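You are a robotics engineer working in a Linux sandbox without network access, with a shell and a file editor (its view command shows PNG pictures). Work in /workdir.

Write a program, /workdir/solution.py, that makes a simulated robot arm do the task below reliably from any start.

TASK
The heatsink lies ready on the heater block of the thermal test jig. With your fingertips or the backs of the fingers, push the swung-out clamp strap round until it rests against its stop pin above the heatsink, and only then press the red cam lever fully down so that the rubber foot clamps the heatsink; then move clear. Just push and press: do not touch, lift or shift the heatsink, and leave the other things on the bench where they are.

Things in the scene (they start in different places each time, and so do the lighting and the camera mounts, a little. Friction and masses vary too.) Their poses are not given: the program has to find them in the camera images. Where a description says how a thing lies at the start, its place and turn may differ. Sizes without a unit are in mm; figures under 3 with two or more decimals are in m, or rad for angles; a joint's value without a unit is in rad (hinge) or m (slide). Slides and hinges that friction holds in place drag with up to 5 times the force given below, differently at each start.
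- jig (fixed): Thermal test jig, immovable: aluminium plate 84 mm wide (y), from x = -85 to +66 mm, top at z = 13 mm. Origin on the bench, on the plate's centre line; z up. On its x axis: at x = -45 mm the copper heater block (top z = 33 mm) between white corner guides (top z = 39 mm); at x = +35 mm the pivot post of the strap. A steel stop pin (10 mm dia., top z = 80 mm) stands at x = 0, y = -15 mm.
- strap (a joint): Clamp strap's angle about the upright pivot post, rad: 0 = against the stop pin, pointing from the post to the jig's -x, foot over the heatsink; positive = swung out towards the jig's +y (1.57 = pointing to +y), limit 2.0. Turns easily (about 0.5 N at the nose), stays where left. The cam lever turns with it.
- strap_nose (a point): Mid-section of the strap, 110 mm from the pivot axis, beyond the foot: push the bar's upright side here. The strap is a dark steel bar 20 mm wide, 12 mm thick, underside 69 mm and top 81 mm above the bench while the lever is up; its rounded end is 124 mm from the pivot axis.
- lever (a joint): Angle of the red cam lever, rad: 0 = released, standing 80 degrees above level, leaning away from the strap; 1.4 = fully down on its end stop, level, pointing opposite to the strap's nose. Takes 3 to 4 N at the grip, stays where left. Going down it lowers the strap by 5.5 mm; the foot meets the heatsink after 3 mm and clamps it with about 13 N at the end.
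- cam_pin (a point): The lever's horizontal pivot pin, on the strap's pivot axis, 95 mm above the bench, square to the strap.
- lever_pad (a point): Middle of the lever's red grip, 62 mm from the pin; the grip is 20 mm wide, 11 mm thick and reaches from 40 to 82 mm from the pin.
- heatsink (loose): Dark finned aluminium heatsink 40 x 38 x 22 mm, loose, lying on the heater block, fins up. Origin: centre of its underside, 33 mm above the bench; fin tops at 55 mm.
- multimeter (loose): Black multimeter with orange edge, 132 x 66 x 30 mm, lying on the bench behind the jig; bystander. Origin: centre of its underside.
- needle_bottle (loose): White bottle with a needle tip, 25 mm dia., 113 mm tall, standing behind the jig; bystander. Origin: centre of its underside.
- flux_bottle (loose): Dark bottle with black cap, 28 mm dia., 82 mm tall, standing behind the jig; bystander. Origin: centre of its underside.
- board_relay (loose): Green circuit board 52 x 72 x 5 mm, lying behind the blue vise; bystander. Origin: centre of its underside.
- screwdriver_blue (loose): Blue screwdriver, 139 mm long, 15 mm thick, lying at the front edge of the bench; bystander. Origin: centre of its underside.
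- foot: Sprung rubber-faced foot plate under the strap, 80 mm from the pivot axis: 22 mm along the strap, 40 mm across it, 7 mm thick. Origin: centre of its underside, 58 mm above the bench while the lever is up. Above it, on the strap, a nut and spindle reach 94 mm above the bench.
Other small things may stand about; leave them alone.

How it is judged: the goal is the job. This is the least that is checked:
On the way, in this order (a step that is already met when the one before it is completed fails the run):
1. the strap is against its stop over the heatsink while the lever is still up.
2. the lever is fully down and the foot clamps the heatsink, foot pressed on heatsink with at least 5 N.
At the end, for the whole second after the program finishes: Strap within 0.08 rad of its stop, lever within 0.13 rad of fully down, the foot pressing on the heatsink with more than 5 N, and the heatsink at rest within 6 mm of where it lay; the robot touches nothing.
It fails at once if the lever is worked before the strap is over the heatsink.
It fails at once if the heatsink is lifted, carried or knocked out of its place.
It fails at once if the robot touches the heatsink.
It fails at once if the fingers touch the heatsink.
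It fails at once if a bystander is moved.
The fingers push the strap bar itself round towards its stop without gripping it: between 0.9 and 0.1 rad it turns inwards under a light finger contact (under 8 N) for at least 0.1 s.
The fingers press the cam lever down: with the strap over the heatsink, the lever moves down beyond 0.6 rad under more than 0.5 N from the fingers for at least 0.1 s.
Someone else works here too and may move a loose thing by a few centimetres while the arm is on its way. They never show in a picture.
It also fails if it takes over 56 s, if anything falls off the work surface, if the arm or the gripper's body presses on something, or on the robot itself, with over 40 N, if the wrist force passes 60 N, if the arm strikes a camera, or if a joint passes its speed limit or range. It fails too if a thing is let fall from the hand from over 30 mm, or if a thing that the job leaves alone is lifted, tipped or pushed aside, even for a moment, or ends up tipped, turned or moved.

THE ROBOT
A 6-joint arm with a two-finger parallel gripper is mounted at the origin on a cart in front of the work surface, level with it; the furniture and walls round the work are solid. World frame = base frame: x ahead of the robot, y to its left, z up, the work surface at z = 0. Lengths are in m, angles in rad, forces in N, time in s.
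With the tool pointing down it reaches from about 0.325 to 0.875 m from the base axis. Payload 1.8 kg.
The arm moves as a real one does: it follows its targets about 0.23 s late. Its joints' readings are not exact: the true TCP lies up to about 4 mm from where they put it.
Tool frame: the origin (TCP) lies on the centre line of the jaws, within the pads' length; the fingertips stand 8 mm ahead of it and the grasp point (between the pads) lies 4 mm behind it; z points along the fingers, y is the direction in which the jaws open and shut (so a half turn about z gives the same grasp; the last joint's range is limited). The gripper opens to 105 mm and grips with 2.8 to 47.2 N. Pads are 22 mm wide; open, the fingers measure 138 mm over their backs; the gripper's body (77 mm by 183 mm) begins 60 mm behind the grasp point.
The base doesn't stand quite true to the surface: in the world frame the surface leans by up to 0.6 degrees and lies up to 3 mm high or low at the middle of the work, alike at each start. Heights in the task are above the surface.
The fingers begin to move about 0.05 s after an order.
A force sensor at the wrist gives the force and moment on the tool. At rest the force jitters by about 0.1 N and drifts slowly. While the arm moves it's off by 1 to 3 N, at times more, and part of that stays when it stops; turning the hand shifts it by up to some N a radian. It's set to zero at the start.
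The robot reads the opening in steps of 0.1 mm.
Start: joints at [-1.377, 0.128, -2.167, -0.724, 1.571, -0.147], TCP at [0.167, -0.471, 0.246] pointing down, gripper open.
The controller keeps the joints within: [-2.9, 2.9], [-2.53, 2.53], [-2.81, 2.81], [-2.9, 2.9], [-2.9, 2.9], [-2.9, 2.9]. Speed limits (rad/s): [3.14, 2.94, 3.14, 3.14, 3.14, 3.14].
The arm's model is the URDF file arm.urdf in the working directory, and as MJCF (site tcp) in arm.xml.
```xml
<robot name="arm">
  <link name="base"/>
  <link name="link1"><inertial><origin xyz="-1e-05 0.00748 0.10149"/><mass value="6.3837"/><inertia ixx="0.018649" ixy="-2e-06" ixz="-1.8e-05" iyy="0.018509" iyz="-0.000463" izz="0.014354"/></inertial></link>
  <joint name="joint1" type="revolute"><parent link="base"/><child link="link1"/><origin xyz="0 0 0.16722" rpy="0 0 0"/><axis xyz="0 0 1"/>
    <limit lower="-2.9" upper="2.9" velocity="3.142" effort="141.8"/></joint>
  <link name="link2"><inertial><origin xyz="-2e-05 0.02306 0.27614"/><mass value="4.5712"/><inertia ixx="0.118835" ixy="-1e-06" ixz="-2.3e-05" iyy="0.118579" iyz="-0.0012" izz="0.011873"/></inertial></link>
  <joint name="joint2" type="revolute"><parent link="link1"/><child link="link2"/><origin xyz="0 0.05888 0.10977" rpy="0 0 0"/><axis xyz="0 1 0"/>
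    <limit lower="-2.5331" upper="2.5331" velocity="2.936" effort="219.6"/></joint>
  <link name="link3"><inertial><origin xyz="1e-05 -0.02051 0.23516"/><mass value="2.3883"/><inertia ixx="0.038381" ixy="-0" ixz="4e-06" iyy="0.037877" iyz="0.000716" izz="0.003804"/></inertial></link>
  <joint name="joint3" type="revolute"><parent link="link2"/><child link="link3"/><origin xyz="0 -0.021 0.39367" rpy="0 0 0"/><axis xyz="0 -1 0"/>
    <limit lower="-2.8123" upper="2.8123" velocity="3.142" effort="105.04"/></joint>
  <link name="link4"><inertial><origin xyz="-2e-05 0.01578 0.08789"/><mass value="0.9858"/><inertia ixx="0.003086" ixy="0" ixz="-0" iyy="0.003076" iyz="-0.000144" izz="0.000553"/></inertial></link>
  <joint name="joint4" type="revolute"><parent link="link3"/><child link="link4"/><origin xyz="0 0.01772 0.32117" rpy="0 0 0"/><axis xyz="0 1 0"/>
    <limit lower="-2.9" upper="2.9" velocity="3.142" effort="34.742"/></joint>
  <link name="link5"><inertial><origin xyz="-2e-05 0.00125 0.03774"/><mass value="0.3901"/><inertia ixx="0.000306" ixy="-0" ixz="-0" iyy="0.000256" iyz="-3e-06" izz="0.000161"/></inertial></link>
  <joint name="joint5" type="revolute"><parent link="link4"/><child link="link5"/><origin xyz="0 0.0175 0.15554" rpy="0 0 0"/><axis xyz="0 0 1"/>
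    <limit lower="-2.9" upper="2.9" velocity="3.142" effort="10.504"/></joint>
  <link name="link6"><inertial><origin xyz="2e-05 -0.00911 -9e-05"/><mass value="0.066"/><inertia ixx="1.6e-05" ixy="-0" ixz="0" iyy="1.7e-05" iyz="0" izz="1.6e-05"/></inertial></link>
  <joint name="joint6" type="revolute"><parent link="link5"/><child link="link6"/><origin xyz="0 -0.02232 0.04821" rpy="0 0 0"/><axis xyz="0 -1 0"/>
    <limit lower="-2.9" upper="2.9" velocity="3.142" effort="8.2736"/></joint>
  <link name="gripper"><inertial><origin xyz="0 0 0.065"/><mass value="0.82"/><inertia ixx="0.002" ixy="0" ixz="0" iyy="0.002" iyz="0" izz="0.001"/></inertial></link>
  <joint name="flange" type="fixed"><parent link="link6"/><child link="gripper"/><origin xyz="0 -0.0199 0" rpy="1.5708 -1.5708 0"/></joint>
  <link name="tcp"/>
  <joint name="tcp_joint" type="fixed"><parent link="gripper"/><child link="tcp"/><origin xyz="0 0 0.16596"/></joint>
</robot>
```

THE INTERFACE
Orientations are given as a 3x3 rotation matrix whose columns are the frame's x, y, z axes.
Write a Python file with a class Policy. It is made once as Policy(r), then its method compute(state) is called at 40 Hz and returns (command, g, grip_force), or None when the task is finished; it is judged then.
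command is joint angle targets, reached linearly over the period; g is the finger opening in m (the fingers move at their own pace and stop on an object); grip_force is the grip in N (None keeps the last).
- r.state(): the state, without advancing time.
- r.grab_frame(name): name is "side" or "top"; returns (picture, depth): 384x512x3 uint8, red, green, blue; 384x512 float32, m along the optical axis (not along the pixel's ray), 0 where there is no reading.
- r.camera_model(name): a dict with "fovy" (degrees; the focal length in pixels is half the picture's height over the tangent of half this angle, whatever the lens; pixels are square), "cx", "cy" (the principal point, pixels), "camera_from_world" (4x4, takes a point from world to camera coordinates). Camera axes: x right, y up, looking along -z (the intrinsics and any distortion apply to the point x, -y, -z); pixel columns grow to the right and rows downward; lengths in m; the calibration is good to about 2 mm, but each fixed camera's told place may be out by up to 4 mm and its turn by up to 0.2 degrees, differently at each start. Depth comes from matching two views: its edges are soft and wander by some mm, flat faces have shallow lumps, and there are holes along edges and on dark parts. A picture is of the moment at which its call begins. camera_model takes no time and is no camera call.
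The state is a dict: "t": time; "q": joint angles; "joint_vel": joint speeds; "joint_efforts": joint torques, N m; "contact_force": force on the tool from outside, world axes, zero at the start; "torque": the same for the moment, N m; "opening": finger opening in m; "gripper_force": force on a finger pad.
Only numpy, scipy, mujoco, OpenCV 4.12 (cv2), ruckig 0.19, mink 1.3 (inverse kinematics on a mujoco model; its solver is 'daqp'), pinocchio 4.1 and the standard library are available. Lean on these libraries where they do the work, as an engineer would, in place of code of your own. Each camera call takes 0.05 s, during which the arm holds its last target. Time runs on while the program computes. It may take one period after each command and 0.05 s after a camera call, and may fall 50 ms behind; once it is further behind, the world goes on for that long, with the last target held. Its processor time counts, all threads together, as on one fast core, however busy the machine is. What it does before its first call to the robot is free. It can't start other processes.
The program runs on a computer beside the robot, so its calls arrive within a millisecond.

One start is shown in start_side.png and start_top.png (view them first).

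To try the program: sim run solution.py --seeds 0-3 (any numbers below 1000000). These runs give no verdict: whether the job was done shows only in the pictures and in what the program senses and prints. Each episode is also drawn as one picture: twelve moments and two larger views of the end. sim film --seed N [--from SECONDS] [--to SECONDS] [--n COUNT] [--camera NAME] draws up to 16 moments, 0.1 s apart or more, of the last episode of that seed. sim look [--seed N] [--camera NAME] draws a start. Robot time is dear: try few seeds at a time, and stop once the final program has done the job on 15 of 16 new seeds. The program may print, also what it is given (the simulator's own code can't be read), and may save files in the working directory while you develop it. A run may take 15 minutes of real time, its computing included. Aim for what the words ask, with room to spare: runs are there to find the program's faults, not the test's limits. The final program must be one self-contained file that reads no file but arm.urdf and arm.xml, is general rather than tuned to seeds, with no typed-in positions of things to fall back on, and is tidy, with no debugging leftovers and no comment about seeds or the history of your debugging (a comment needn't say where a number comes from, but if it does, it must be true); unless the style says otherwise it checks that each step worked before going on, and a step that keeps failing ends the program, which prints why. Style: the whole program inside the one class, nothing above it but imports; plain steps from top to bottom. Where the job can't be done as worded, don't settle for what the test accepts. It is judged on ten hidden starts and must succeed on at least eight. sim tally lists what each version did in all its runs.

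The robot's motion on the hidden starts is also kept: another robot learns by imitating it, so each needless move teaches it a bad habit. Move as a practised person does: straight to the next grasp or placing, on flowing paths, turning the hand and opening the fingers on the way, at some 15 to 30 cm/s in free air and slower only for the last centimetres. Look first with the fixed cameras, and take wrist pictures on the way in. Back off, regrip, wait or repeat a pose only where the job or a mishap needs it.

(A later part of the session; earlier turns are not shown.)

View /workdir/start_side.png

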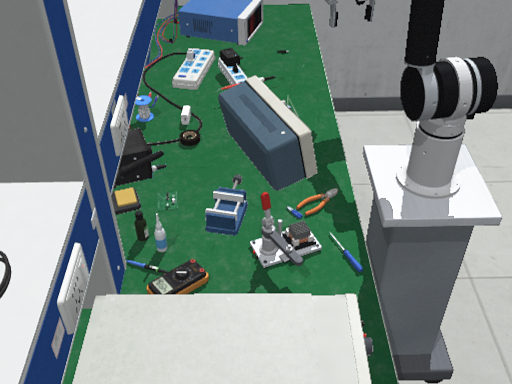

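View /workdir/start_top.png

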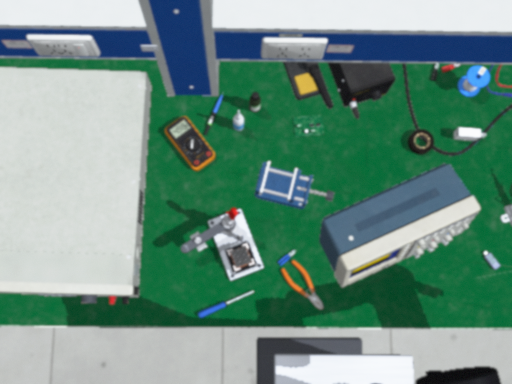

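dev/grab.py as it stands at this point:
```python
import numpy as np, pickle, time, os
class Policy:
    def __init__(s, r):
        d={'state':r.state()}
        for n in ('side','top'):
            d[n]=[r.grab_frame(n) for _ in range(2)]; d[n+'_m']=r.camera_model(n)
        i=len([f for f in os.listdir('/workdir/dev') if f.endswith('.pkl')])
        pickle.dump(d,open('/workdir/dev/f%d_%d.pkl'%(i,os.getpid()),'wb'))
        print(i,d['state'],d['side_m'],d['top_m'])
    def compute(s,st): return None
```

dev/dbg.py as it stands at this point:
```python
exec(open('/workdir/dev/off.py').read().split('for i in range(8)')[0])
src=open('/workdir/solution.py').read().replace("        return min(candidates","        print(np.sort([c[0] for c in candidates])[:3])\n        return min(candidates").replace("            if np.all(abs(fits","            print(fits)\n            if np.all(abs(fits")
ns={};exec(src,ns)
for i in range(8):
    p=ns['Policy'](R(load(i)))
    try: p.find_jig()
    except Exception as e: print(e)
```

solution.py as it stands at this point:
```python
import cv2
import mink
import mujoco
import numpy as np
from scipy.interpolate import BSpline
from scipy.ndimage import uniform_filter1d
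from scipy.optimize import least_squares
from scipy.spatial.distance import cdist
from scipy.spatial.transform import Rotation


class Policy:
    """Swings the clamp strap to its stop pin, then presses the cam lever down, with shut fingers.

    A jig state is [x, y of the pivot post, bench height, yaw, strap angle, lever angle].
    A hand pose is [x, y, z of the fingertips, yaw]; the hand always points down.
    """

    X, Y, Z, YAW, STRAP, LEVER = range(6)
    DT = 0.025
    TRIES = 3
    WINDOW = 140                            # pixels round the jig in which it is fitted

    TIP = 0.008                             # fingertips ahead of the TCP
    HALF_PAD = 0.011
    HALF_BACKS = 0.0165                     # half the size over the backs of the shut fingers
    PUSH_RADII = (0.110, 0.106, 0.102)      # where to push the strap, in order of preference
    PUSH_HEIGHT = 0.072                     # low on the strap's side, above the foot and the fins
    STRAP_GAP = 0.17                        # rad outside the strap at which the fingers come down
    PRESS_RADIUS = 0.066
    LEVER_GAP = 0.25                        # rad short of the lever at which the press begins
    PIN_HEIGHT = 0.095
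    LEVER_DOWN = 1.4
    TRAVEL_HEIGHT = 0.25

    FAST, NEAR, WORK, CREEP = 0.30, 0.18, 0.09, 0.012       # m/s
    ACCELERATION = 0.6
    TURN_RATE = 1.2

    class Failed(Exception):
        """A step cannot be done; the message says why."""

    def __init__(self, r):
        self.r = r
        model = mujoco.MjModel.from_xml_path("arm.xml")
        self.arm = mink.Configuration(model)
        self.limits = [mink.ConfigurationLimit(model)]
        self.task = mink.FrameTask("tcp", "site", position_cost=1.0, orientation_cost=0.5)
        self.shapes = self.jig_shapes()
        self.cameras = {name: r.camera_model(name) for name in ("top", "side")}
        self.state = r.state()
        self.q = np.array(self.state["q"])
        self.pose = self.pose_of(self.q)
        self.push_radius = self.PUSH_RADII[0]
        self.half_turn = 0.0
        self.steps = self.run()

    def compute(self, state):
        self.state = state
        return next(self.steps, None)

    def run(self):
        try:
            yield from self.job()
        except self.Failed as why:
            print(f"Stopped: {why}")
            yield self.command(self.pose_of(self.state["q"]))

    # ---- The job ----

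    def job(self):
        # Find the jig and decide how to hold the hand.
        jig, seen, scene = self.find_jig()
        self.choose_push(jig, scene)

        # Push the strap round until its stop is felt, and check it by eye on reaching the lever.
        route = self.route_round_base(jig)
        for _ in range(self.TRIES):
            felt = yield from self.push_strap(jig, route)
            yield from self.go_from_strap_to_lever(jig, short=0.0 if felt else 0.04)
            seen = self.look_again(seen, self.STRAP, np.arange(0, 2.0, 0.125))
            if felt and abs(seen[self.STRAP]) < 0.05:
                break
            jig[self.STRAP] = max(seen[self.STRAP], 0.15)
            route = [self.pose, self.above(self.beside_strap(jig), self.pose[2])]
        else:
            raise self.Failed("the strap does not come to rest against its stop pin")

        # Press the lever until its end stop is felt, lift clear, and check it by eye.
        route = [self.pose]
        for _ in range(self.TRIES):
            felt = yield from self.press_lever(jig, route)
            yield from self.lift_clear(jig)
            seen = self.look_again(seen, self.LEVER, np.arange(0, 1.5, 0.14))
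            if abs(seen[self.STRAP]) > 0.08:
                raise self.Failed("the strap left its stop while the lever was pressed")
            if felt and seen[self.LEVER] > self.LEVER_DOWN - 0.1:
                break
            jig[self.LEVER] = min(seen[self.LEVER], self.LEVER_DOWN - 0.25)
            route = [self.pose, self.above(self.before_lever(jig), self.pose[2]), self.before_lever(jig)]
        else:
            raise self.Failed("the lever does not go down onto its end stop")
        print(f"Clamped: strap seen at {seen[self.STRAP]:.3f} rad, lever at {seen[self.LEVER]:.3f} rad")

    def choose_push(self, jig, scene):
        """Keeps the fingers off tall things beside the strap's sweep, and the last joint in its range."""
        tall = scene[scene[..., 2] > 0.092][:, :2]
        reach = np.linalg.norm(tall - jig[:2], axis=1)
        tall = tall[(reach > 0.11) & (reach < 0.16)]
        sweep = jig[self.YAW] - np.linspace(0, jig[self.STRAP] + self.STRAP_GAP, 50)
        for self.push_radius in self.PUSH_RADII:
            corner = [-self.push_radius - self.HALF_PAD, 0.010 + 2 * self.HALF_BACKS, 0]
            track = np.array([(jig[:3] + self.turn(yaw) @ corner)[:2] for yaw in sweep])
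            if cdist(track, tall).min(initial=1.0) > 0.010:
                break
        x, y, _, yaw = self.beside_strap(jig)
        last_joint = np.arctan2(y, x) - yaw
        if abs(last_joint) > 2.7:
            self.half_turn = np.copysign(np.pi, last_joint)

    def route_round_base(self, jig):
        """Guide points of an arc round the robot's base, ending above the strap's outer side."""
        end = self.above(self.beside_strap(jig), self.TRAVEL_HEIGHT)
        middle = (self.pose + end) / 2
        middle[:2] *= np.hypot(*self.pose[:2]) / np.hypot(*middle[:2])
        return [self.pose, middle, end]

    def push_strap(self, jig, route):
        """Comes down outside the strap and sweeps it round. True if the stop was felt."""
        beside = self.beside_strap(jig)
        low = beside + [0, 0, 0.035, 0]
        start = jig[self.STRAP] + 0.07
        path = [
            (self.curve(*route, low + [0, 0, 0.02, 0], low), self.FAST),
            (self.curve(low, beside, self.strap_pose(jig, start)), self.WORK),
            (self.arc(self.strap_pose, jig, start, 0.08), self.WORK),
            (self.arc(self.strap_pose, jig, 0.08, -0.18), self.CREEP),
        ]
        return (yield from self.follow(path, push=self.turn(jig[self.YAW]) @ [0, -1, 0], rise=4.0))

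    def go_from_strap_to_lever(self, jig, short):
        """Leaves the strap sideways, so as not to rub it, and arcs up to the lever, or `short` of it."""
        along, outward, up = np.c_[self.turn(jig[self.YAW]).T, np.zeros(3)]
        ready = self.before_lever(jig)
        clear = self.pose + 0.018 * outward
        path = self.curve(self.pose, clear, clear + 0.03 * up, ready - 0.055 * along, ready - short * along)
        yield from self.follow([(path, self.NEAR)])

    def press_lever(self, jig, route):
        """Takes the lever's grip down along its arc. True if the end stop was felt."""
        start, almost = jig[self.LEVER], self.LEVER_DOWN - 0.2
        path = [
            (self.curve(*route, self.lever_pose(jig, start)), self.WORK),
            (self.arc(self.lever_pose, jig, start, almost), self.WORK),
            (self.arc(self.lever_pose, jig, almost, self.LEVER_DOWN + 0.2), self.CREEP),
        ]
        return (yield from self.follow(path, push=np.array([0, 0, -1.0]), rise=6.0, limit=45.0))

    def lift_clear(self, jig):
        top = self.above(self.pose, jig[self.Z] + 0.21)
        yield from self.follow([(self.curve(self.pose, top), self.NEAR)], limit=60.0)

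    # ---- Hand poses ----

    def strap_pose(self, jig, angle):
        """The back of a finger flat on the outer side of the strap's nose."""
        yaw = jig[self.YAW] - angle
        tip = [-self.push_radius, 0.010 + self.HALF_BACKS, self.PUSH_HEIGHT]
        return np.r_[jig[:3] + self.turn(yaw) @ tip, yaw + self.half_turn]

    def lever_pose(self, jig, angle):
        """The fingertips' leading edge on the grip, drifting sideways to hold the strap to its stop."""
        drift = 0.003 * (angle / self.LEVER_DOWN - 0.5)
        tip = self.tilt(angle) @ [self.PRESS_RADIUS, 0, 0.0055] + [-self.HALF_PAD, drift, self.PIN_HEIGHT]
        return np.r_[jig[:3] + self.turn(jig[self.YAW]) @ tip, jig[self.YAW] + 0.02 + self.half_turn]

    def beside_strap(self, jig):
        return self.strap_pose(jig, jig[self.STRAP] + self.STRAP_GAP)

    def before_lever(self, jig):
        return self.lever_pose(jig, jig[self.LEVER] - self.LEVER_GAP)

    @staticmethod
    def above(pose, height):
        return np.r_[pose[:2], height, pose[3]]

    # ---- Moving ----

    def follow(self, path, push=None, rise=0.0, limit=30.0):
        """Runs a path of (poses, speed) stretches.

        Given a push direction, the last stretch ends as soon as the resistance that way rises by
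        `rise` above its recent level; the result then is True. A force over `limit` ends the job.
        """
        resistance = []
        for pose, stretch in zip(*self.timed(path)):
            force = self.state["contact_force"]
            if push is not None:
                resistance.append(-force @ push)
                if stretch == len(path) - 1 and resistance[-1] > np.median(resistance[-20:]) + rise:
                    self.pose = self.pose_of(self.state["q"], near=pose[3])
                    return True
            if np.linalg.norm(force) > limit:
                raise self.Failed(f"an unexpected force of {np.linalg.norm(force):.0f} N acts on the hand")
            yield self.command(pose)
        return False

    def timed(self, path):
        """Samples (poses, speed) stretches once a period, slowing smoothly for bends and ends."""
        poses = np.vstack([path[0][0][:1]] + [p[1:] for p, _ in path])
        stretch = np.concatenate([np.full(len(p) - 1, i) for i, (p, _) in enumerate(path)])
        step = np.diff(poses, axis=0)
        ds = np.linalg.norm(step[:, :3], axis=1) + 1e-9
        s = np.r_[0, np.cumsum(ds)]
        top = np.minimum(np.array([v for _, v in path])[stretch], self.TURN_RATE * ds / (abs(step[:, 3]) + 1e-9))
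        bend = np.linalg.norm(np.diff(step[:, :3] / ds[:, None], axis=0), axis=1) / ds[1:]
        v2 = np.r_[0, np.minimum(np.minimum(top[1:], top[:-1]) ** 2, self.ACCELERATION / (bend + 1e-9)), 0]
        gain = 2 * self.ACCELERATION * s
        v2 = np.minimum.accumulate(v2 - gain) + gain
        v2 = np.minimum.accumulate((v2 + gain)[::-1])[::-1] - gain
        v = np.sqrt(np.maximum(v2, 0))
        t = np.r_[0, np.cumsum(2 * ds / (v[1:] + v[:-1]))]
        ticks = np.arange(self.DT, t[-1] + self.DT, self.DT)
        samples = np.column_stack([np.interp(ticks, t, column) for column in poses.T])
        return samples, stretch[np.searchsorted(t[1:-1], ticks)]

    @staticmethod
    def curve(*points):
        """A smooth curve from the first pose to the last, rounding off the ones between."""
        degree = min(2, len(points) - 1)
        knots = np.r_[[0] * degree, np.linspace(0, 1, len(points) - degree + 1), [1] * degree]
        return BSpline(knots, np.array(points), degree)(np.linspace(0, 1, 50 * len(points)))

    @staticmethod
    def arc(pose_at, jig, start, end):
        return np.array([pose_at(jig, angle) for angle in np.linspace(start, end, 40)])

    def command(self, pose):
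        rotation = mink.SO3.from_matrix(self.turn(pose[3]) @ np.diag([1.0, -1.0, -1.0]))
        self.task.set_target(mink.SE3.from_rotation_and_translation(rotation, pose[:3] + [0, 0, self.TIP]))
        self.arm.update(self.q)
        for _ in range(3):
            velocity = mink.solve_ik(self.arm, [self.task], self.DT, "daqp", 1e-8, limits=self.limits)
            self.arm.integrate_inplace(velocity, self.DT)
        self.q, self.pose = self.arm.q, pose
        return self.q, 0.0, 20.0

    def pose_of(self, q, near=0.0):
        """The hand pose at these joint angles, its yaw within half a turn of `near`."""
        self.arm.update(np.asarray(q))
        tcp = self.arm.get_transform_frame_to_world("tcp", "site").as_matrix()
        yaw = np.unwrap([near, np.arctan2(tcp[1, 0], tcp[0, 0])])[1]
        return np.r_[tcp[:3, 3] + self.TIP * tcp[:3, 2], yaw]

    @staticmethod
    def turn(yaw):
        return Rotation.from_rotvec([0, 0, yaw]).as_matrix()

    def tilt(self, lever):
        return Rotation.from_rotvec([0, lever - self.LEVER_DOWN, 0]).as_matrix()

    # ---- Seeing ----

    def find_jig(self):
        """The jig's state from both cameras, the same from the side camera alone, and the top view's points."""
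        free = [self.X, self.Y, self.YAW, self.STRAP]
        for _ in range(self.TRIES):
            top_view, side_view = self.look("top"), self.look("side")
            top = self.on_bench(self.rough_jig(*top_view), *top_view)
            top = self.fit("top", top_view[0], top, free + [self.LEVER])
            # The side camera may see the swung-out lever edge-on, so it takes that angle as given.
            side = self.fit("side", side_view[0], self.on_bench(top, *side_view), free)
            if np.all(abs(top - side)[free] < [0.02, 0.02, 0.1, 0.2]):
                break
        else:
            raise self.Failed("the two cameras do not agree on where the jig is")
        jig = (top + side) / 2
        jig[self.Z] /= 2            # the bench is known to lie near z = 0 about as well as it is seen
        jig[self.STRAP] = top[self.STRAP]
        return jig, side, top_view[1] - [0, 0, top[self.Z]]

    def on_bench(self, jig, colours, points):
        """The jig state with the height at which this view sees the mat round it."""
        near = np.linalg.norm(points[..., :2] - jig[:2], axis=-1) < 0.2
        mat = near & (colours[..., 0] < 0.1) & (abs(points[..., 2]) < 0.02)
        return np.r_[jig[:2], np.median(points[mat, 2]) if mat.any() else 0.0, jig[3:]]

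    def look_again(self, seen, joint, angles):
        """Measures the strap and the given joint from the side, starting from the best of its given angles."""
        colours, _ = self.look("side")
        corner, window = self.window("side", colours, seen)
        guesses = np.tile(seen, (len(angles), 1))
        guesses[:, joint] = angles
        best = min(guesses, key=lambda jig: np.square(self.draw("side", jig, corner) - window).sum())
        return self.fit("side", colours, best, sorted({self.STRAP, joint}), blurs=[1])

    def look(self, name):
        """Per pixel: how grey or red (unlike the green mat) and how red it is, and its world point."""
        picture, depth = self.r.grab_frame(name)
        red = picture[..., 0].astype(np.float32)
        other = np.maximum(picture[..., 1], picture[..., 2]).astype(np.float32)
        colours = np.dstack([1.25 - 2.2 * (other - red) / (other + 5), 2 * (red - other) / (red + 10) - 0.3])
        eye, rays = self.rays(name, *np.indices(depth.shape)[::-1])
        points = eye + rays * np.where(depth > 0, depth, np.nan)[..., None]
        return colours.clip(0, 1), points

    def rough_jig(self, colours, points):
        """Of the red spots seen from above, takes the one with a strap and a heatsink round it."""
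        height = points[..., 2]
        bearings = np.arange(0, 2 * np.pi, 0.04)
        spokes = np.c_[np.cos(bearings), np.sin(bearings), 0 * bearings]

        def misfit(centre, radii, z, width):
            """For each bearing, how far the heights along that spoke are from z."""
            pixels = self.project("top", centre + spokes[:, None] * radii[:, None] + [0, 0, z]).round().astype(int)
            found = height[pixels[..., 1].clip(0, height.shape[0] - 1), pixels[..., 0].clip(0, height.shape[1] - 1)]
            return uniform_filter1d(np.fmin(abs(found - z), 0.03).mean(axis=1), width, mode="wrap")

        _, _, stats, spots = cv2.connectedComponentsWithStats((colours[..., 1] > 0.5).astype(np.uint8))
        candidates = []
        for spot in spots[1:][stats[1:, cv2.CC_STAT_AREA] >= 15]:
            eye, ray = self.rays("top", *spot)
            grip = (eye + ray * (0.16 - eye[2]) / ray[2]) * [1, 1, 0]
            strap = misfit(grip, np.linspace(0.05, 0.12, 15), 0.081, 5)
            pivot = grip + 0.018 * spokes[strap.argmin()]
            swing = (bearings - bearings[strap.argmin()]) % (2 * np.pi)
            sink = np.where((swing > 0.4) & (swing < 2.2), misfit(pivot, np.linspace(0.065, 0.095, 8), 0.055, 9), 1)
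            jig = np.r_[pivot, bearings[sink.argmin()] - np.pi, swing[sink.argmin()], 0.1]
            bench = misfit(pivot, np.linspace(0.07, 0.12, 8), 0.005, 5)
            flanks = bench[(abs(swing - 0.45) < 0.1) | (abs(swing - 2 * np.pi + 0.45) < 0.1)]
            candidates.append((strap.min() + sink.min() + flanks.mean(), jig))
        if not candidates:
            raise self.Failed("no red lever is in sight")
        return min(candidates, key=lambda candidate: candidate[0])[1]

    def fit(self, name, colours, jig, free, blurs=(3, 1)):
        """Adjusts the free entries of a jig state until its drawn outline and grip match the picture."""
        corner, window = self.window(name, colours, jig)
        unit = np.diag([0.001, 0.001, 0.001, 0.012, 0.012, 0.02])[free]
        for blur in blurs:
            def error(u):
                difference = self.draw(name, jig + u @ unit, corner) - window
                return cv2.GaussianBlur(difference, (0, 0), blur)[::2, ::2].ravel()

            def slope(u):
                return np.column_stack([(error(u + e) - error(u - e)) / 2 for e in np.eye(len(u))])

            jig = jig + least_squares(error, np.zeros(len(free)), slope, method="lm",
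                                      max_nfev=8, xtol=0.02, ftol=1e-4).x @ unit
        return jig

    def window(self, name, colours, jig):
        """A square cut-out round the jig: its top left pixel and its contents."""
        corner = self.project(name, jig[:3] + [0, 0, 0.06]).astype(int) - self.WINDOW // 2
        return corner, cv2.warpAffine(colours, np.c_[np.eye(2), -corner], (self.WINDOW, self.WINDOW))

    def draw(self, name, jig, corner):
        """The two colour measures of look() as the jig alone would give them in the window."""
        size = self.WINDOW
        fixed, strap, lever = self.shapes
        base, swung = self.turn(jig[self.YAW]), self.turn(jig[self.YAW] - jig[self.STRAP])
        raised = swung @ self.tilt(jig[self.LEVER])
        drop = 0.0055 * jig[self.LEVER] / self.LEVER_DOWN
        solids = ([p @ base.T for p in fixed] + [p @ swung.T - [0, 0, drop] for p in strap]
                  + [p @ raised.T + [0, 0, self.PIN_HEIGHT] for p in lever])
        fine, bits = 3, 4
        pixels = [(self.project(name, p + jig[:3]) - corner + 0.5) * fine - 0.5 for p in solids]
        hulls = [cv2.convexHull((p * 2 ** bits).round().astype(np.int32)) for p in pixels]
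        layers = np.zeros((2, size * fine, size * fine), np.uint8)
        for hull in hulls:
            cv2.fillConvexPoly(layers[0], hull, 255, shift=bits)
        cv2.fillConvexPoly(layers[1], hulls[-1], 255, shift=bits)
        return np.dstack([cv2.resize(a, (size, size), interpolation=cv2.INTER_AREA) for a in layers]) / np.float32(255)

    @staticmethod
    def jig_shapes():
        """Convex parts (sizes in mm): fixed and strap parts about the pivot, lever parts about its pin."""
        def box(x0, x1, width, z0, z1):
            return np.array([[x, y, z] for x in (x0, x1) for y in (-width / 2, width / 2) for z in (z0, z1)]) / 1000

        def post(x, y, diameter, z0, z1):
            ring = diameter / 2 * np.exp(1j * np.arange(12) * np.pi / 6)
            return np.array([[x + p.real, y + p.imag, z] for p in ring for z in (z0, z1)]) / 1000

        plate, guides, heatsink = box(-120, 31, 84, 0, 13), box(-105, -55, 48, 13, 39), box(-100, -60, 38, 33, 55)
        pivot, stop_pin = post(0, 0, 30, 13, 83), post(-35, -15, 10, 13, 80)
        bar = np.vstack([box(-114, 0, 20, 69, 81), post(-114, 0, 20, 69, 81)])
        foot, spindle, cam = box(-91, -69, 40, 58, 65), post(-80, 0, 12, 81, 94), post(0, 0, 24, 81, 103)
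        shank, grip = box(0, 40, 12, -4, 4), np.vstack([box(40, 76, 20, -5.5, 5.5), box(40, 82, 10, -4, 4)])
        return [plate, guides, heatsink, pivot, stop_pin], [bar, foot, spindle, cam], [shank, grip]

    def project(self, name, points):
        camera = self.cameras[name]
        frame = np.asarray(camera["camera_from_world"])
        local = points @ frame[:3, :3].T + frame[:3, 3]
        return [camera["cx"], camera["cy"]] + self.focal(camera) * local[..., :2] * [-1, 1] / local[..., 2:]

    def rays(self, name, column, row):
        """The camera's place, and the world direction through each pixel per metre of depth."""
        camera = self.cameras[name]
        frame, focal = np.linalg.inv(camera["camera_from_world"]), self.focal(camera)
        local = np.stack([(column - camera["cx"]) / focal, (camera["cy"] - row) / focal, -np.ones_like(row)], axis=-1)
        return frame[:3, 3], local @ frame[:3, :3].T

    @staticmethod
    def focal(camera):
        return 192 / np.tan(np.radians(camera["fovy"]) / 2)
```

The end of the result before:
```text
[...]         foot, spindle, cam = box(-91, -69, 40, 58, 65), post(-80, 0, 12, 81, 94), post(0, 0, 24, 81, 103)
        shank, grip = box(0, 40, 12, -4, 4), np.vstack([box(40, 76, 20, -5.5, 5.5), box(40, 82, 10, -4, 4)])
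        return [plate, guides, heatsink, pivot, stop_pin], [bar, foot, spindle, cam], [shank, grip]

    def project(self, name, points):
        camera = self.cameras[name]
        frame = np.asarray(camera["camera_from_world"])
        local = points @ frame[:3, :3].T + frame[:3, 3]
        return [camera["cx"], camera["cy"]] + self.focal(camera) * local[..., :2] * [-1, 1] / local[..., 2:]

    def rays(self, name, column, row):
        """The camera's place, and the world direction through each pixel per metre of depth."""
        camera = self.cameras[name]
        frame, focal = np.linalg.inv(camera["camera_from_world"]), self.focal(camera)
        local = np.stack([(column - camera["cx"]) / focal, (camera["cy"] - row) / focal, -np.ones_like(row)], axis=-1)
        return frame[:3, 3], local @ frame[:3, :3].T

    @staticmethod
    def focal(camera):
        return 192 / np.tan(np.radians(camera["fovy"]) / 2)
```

```bash
cd /workdir; python - <<'E'
s=open('solution.py').read()
def R(a,b):
    global s
    assert s.count(a)==1,a
    s=s.replace(a,b)
R('''        for self.push_radius in self.PUSH_RADII:
            corner = [-self.push_radius -''','''        for radius in self.PUSH_RADII:
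            self.push_radius = radius
            corner = [-radius -''')
R("return self.q, 0.0, 20.0","return self.q, 0.0, self.SHUT_FORCE")
R("    TURN_RATE = 1.2\n","    TURN_RATE = 1.2\n    SHUT_FORCE = 10.0\n")
R('''    def command(self, pose):
''','''    def command(self, pose):
        """Joint targets for a hand pose, with the fingers shut."""
''')
R("        v2 = np.r_[0, np.minimum(np","        # Squared speed at each point: capped, then limited by speeding up and by braking.\n        v2 = np.r_[0, np.minimum(np")
open('solution.py','w').write(s)
E
sim run solution.py --seeds 100-107
```

```text
seed 100: ran (13.03 s, 0.11 s of it while the program computed)
  peaks (forces smoothed over 0.04 s; joint_speed as a share of its limit): {'wrist_N': 23.82, 'joint_speed': 0.31}
  printed:
    Clamped: strap seen at 0.013 rad, lever at 1.400 rad
seed 101: ran (13.4 s, 0.1 s of it while the program computed)
  peaks (forces smoothed over 0.04 s; joint_speed as a share of its limit): {'wrist_N': 20.46, 'joint_speed': 0.3}
  printed:
    Clamped: strap seen at 0.011 rad, lever at 1.413 rad
seed 102: ran (13.64 s, 0.12 s of it while the program computed)
  peaks (forces smoothed over 0.04 s; joint_speed as a share of its limit): {'wrist_N': 23.93, 'joint_speed': 0.29}
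  printed:
    Clamped: strap seen at -0.009 rad, lever at 1.343 rad
seed 103: ran (13.42 s, 0.1 s of it while the program computed)
  peaks (forces smoothed over 0.04 s; joint_speed as a share of its limit): {'wrist_N': 20.37, 'joint_speed': 0.31}
  printed:
    Clamped: strap seen at -0.005 rad, lever at 1.395 rad
seed 104: ran (14.1 s, 0.07 s of it while the program computed)
  peaks (forces smoothed over 0.04 s; joint_speed as a share of its limit): {'wrist_N': 21.8, 'joint_speed': 0.31}
  printed:
    Clamped: strap seen at -0.005 rad, lever at 1.365 rad
seed 105: ran (13.16 s, 0.08 s of it while the program computed)
  peaks (forces smoothed over 0.04 s; joint_speed as a share of its limit): {'wrist_N': 23.93, 'joint_speed': 0.31}
  printed:
    Clamped: strap seen at -0.001 rad, lever at 1.378 rad
seed 106: ran (2.15 s, 0.53 s of it while the program computed)
  peaks (forces smoothed over 0.04 s; joint_speed as a share of its limit): {'wrist_N': 0.21, 'joint_speed': 0.01}
  printed:
    Stopped: the two cameras do not agree on where the jig is
seed 107: ran (13.12 s, 0.1 s of it while the program computed)
  peaks (forces smoothed over 0.04 s; joint_speed as a share of its limit): {'wrist_N': 20.75, 'joint_speed': 0.27}
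  printed:
    Clamped: strap seen at 0.020 rad, lever at 1.406 rad
seed 100 drawn, picture: /workdir/pics/film_22_100.png
seed 101 drawn, picture: /workdir/pics/film_22_101.png
seed 102 drawn, picture: /workdir/pics/film_22_102.png
seed 103 drawn, picture: /workdir/pics/film_22_103.png
seed 104 drawn, picture: /workdir/pics/film_22_104.png
seed 105 drawn, picture: /workdir/pics/film_22_105.png
seed 106 drawn, picture: /workdir/pics/film_22_106.png
seed 107 drawn, picture: /workdir/pics/film_22_107.png
8 run
```

```bash
cd /workdir; sim run dev/grab.py --seeds 106-106 | head -1; sed -i 's/for i in range(8):$/for i in [8]:/' dev/dbg.py; python dev/dbg.py; python - <<'E'
import sys; sys.path.insert(0,'dev')
exec(open('/workdir/dev/off.py').read().split('for i in range(8)')[0])
d=load(8);p=Policy(R(d));o=[]
for n in('top','side'):
    im,dep=d[n][0];c,P=p.look(n);u,v=proj([.48,.28,.04],d[n+'_m']).astype(int)
    h=cv2.applyColorMap(np.clip((np.nan_to_num(P[...,2])+.01)/.19*255,0,255).astype(np.uint8),cv2.COLORMAP_TURBO); h[dep==0]=0
    f=(np.dstack([c[...,0],c[...,0],c[...,1]])*255).astype(np.uint8)
    o.append(np.hstack([cv2.resize(a[v-80:v+80,u-80:u+80],None,fx=3,fy=3,interpolation=0) for a in(im[...,::-1],h,f)]))
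cv2.imwrite('dev/o.png',np.vstack(o))
E
```

View /workdir/dev/o.png

```text
seed 106: ran (1.5 s)
[0.048 0.057 0.073]
[0.048 0.057 0.073]
[0.048 0.057 0.073]
the two cameras do not agree on where the jig is
```

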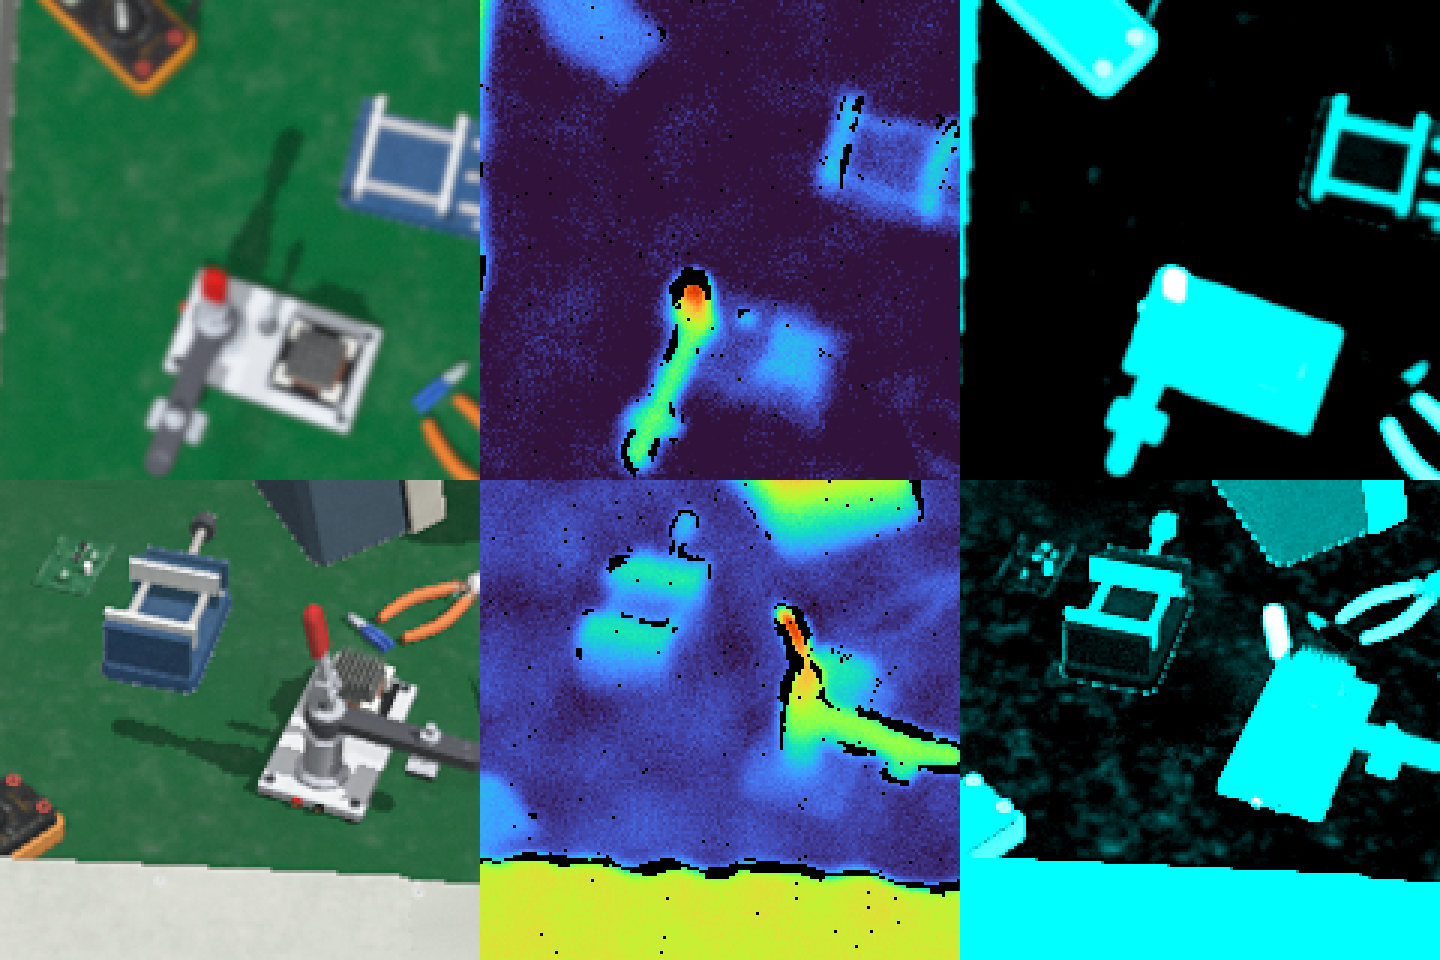

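```bash
cd /workdir; for s in $(seq 200 229); do sim look --seed $s --camera top; done | awk '{print $2}' > dev/looks.txt; python - <<'E'
import cv2,numpy as np
ims=[cv2.imread(f.strip()) for f in open('dev/looks.txt')]; print(ims[0].shape)
ims=[cv2.putText(cv2.resize(i[130:330,120:340],None,fx=1.3,fy=1.3),str(200+k),(3,15),0,.5,(0,0,0)) for k,i in enumerate(ims)]
cv2.imwrite('dev/o.png',np.vstack([np.hstack(ims[i:i+6]) for i in range(0,30,6)]))
E
```

View /workdir/dev/o.png

```text
(384, 512, 3)
```

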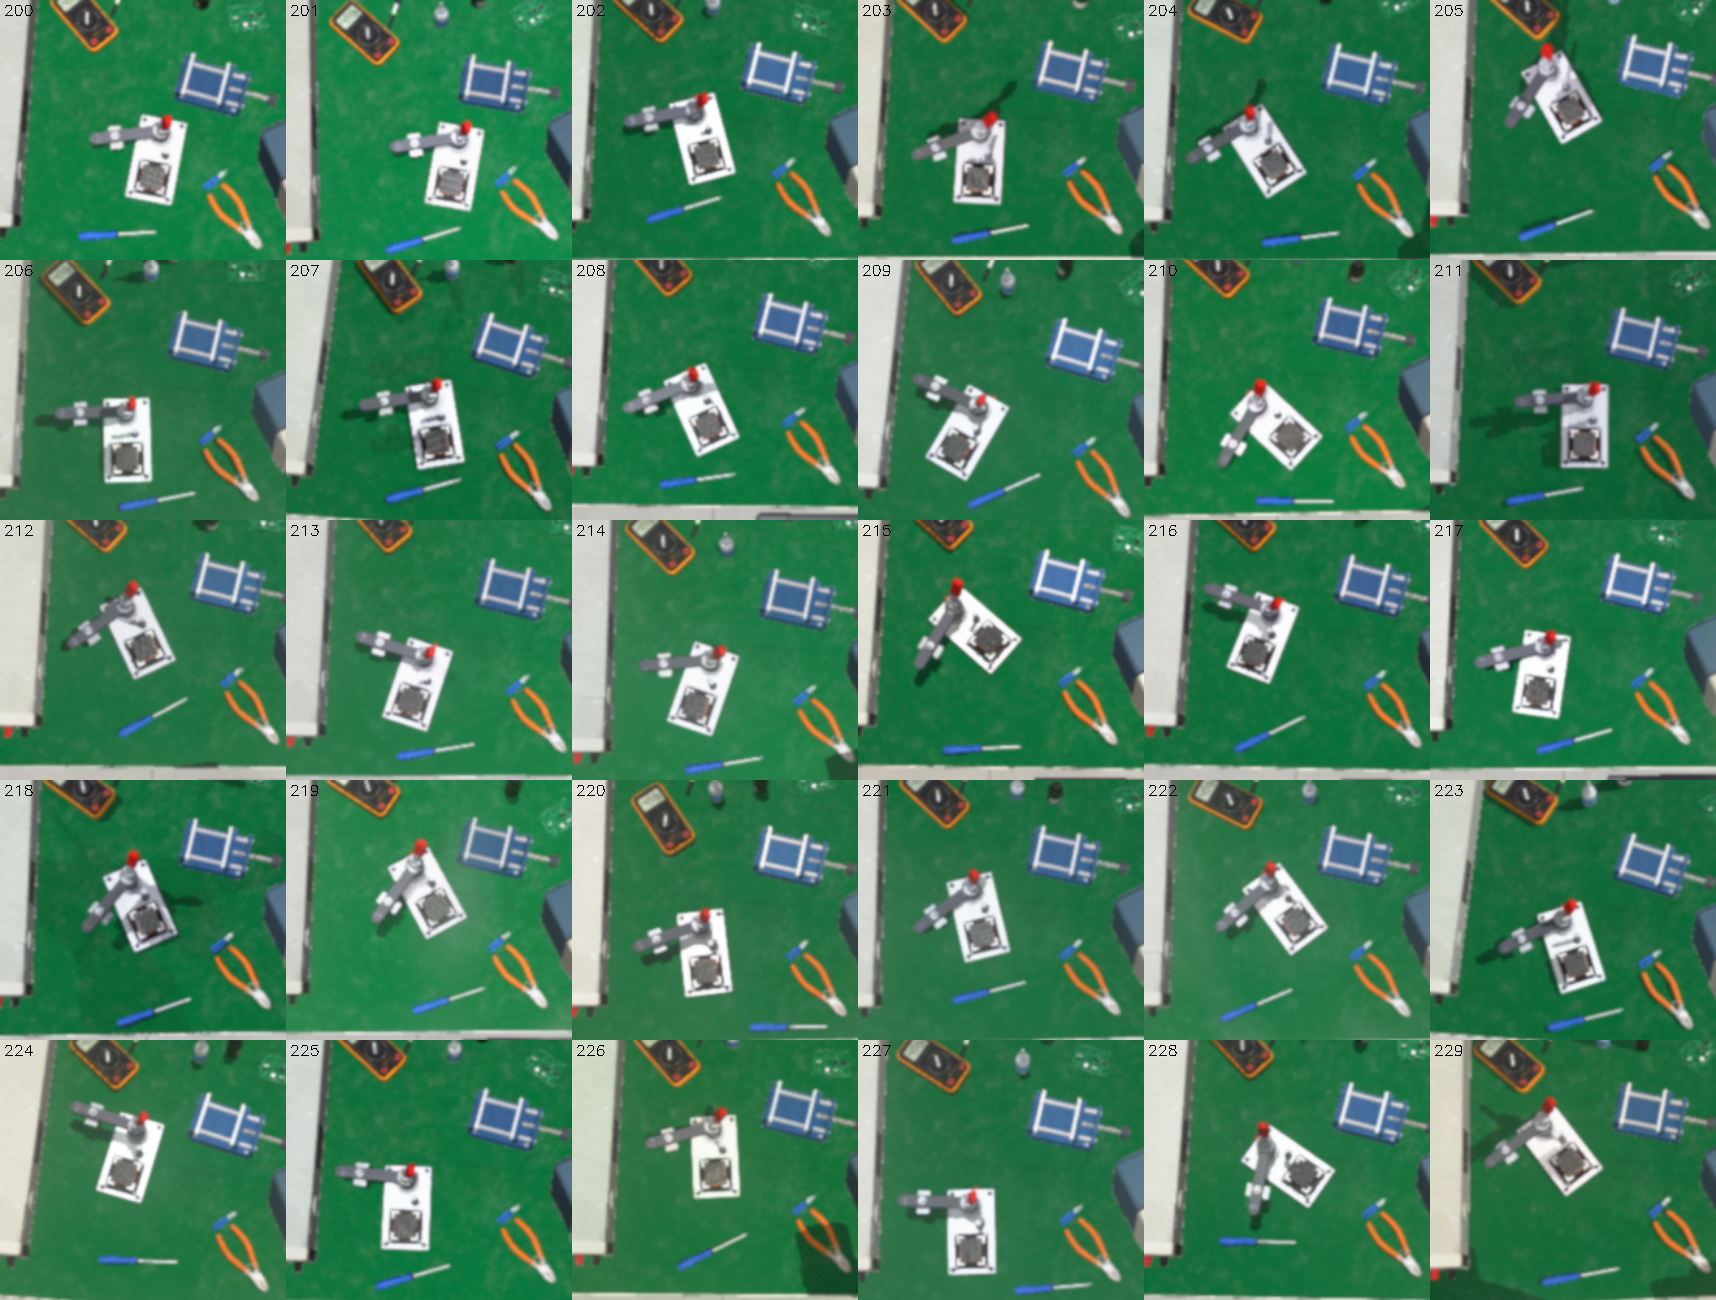

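```bash
cd /workdir; python - <<'E'
s=open('solution.py').read()
def R(a,b):
    global s
    assert s.count(a)==1,a
    s=s.replace(a,b)
R('''        height = points[..., 2]
        bearings''','''        height = points[..., 2] - self.mat_height(colours, points)
        bearings''')
R('''            bench = misfit(pivot, np.linspace(0.07, 0.12, 8), 0.005, 5)
            flanks = bench[(abs(swing - 0.45) < 0.1) | (abs(swing - 2 * np.pi + 0.45) < 0.1)]
            candidates.append((strap.min() + sink.min() + flanks.mean(), jig))
''','''            corner, window = self.window("top", colours, jig)
            drawn = self.draw("top", jig, corner)[..., 0]
            around = cv2.dilate(drawn, np.ones((21, 21))) > 0
            candidates.append((abs(drawn - window[..., 0])[around].mean(), jig))
''')
R('''"""Of the red spots seen from above, takes the one with a strap and a heatsink round it."""''','''"""Places a jig at each red spot in the top view by the heights round it; takes the best-fitting outline."""''')
R('''        mat = near & (colours[..., 0] < 0.1) & (abs(points[..., 2]) < 0.02)
        return np.r_[jig[:2], np.median(points[mat, 2]) if mat.any() else 0.0, jig[3:]]
''','''        return np.r_[jig[:2], self.mat_height(colours[near], points[near]), jig[3:]]

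    @staticmethod
    def mat_height(colours, points):
        mat = (colours[..., 0] < 0.1) & (abs(points[..., 2]) < 0.03)
        return np.median(points[mat, 2]) if mat.any() else 0.0
''')
a=s.index('    def look_again('); b=s.index('    def look(self')
s=s[:a]+'''    def look_again(self, seen, joint, angles):
        """Measures the strap and the given joint from the side, starting from the best of its given angles.

        The angles come expected one first: that one stands where the hand hides the difference.
        """
        hand = self.pose_of(self.state["q"])
        colours, _ = self.look("side")
        corner, window = self.window("side", colours, seen)
        hulls = [self.project("side", part @ self.turn(hand[3]).T + hand[:3]) - corner for part in self.hand]
        visible = (self.silhouette(hulls) == 0)[..., None]
        guesses = np.tile(seen, (len(angles), 1))
        guesses[:, joint] = angles
        errors = [np.square((self.draw("side", jig, corner) - window) * visible).sum() for jig in guesses]
        best = guesses[np.argmin(errors + 10 * abs(angles - angles[0]))]
        return self.fit("side", colours, best, sorted({self.STRAP, joint}), blurs=[1], visible=visible)

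'''+s[b:]
R("np.arange(0, 1.5, 0.14)","np.linspace(self.LEVER_DOWN, 0, 11)")
R("np.arange(0, 2.0, 0.125)","np.linspace(0, 2.0, 17)")
R("blurs=(3, 1)):","blurs=(3, 1), visible=True):")
R('''                difference = self.draw(name, jig + u @ unit, corner) - window
                return cv2.GaussianBlur(difference, (0, 0), blur)[::2, ::2].ravel()''','''                """The blurred difference, and a weak pull to the start for what the picture leaves open."""
                difference = (self.draw(name, jig + u @ unit, corner) - window) * visible
                return np.r_[cv2.GaussianBlur(difference, (0, 0), blur)[::2, ::2].ravel(), 0.15 * u]''')
R('''        size = self.WINDOW
        fixed, strap, lever = self.shapes
''','''        fixed, strap, lever = self.fixed_parts, self.strap_parts, self.lever_parts
''')
a=s.index('        fine, bits = 3, 4'); b=s.index('        def box(')
s=s[:a]+'''        pixels = [self.project(name, p + jig[:3]) - corner for p in solids]
        return np.dstack([self.silhouette(pixels), self.silhouette(pixels[-1:])])

    def silhouette(self, parts):
        """How much of each window pixel is covered by convex parts, given by their corners' pixels."""
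        fine, bits = 3, 4
        canvas = np.zeros((self.WINDOW * fine, self.WINDOW * fine), np.uint8)
        for pixels in parts:
            corners = (((pixels + 0.5) * fine - 0.5) * 2 ** bits).round().astype(np.int32)
            cv2.fillConvexPoly(canvas, cv2.convexHull(corners), 255, shift=bits)
        return cv2.resize(canvas, (self.WINDOW, self.WINDOW), interpolation=cv2.INTER_AREA) / np.float32(255)

    def build_shapes(self):
        """Convex parts, from sizes in mm: about the pivot post, the lever's pin and the fingertips."""
'''+s[b:]
R('''        return [plate, guides, heatsink, pivot, stop_pin], [bar, foot, spindle, cam], [shank, grip]
''','''        self.fixed_parts = [plate, guides, heatsink, pivot, stop_pin]
        self.strap_parts = [bar, foot, spindle, cam]
        self.lever_parts = [shank, grip]
        self.hand_parts = [box(-20, 20, 52, -10, 72), box(-48, 48, 202, 62, 260)]       # with a margin
''')
R("in self.hand]","in self.hand_parts]")
R("        self.shapes = self.jig_shapes()\n","        self.build_shapes()\n")
R('''        fixed, strap, lever = self.fixed_parts, self.strap_parts, self.lever_parts
''','')
R('''        solids = ([p @ base.T for p in fixed] + [p @ swung.T - [0, 0, drop] for p in strap]
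                  + [p @ raised.T + [0, 0, self.PIN_HEIGHT] for p in lever])''','''        solids = ([p @ base.T for p in self.fixed_parts]
                  + [p @ swung.T - [0, 0, drop] for p in self.strap_parts]
                  + [p @ raised.T + [0, 0, self.PIN_HEIGHT] for p in self.lever_parts])''')
open('solution.py','w').write(s)
E
cat > dev/dbg.py <<'E'
exec(open('/workdir/dev/off.py').read().split('for i in range(8)')[0])
src=open('/workdir/solution.py').read().replace("        return min(candidates","        print('   cand',np.sort([c[0] for c in candidates])[:3])\n        return min(candidates")
ns={};exec(src,ns)
for i in range(9):
    p=ns['Policy'](R(load(i))); t=time.time(); j,s,sc=p.find_jig(); t=time.time()-t; p.choose_push(j,sc)
    print(j,s,p.push_radius,round(t,2),p.look_again(np.r_[s[:4],0,s[5]],4,np.linspace(0,2,17))[4:])
print('replay of later checks')
for f in sorted(glob.glob('/workdir/dev/L*.log')):
    d=pickle.load(open(f,'rb')); L=d['L']; idx=[k for k in range(1,len(L)) if (k==len(L)-1 or L[k+1][0]['t']-L[k][0]['t']>.06)]
    class R2:
        def state(s): return L[0][0]
        def camera_model(s,n): return d['cam'][n]
        def grab_frame(s,n): return fr
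    p=Policy(R2()); seen=d['jig'][0][1]; fs=d['fr'][2:]
    for k,(n,_,fr) in enumerate(fs):
        p.state=L[idx[k]][0]; t=time.time()
        seen=p.look_again(seen,4,np.linspace(0,2,17)) if k<len(fs)/2 else p.look_again(seen,5,np.linspace(1.4,0,11))
        print(f[-14:],len(idx),seen[3:],round(time.time()-t,3))
E
python dev/dbg.py
```

```text
   cand [0.058 0.434 0.436]
[ 0.501  0.313 -0.001 -0.26   1.263  0.205] [ 0.498  0.315 -0.004 -0.259  1.255  0.205] 0.11 0.14 [1.255 0.205]
   cand [0.045 0.421 0.434]
[0.487 0.316 0.002 0.367 1.252 0.133] [0.489 0.315 0.006 0.366 1.256 0.133] 0.11 0.16 [1.257 0.133]
   cand [0.046 0.41  0.414]
[0.486 0.334 0.002 0.653 1.089 0.152] [0.486 0.334 0.002 0.648 1.089 0.152] 0.11 0.12 [1.099 0.152]
   cand [0.07  0.265 0.43 ]
[ 0.467  0.249 -0.002  0.068  1.644  0.034] [ 0.468  0.25  -0.007  0.069  1.641  0.034] 0.11 0.15 [1.639 0.034]
   cand [0.049 0.381 0.4  ]
[ 0.508  0.335 -0.002  0.987  1.586  0.05 ] [ 0.51   0.334 -0.005  0.992  1.598  0.05 ] 0.11 0.15 [1.603 0.05 ]
   cand [0.043 0.45  0.451]
[ 0.486  0.31   0.001 -0.116  1.08   0.155] [ 0.487  0.308 -0.003 -0.116  1.085  0.155] 0.11 0.14 [1.095 0.155]
   cand [0.044 0.421 0.438]
[0.484 0.309 0.001 0.563 1.2   0.141] [ 0.484  0.31  -0.001  0.556  1.196  0.141] 0.11 0.12 [1.199 0.141]
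   cand [0.064 0.45  0.452]
[ 0.492  0.286 -0.001  0.355  1.131  0.149] [ 0.491  0.285 -0.002  0.35   1.127  0.149] 0.11 0.13 [1.129 0.149]
   cand [0.049 0.289 0.421]
[ 0.417  0.302 -0.002  1.24   1.601  0.074] [0.418 0.303 0.002 1.244 1.612 0.074] 0.11 0.15 [1.615 0.074]
replay of later checks
24556_1396.log 2 [0.649 0.007 0.144] 0.018
24556_1396.log 2 [0.649 0.005 1.404] 0.017
24556_1398.log 2 [-0.115  0.023  0.165] 0.02
24556_1398.log 2 [-0.115  0.014  1.403] 0.02
24557_1397.log 2 [0.985 0.007 0.016] 0.018
24557_1397.log 2 [0.985 0.002 1.364] 0.023
24558_1394.log 2 [0.066 0.002 0.025] 0.018
24558_1394.log 2 [0.066 0.019 1.373] 0.023
24629_1514.log 4 [-0.257  0.756  0.204] 0.018
24629_1514.log 4 [-0.257  0.014  0.204] 0.021
24629_1514.log 4 [-0.257  0.023  0.763] 0.035
24629_1514.log 4 [-0.257  0.018  1.43 ] 0.023
```

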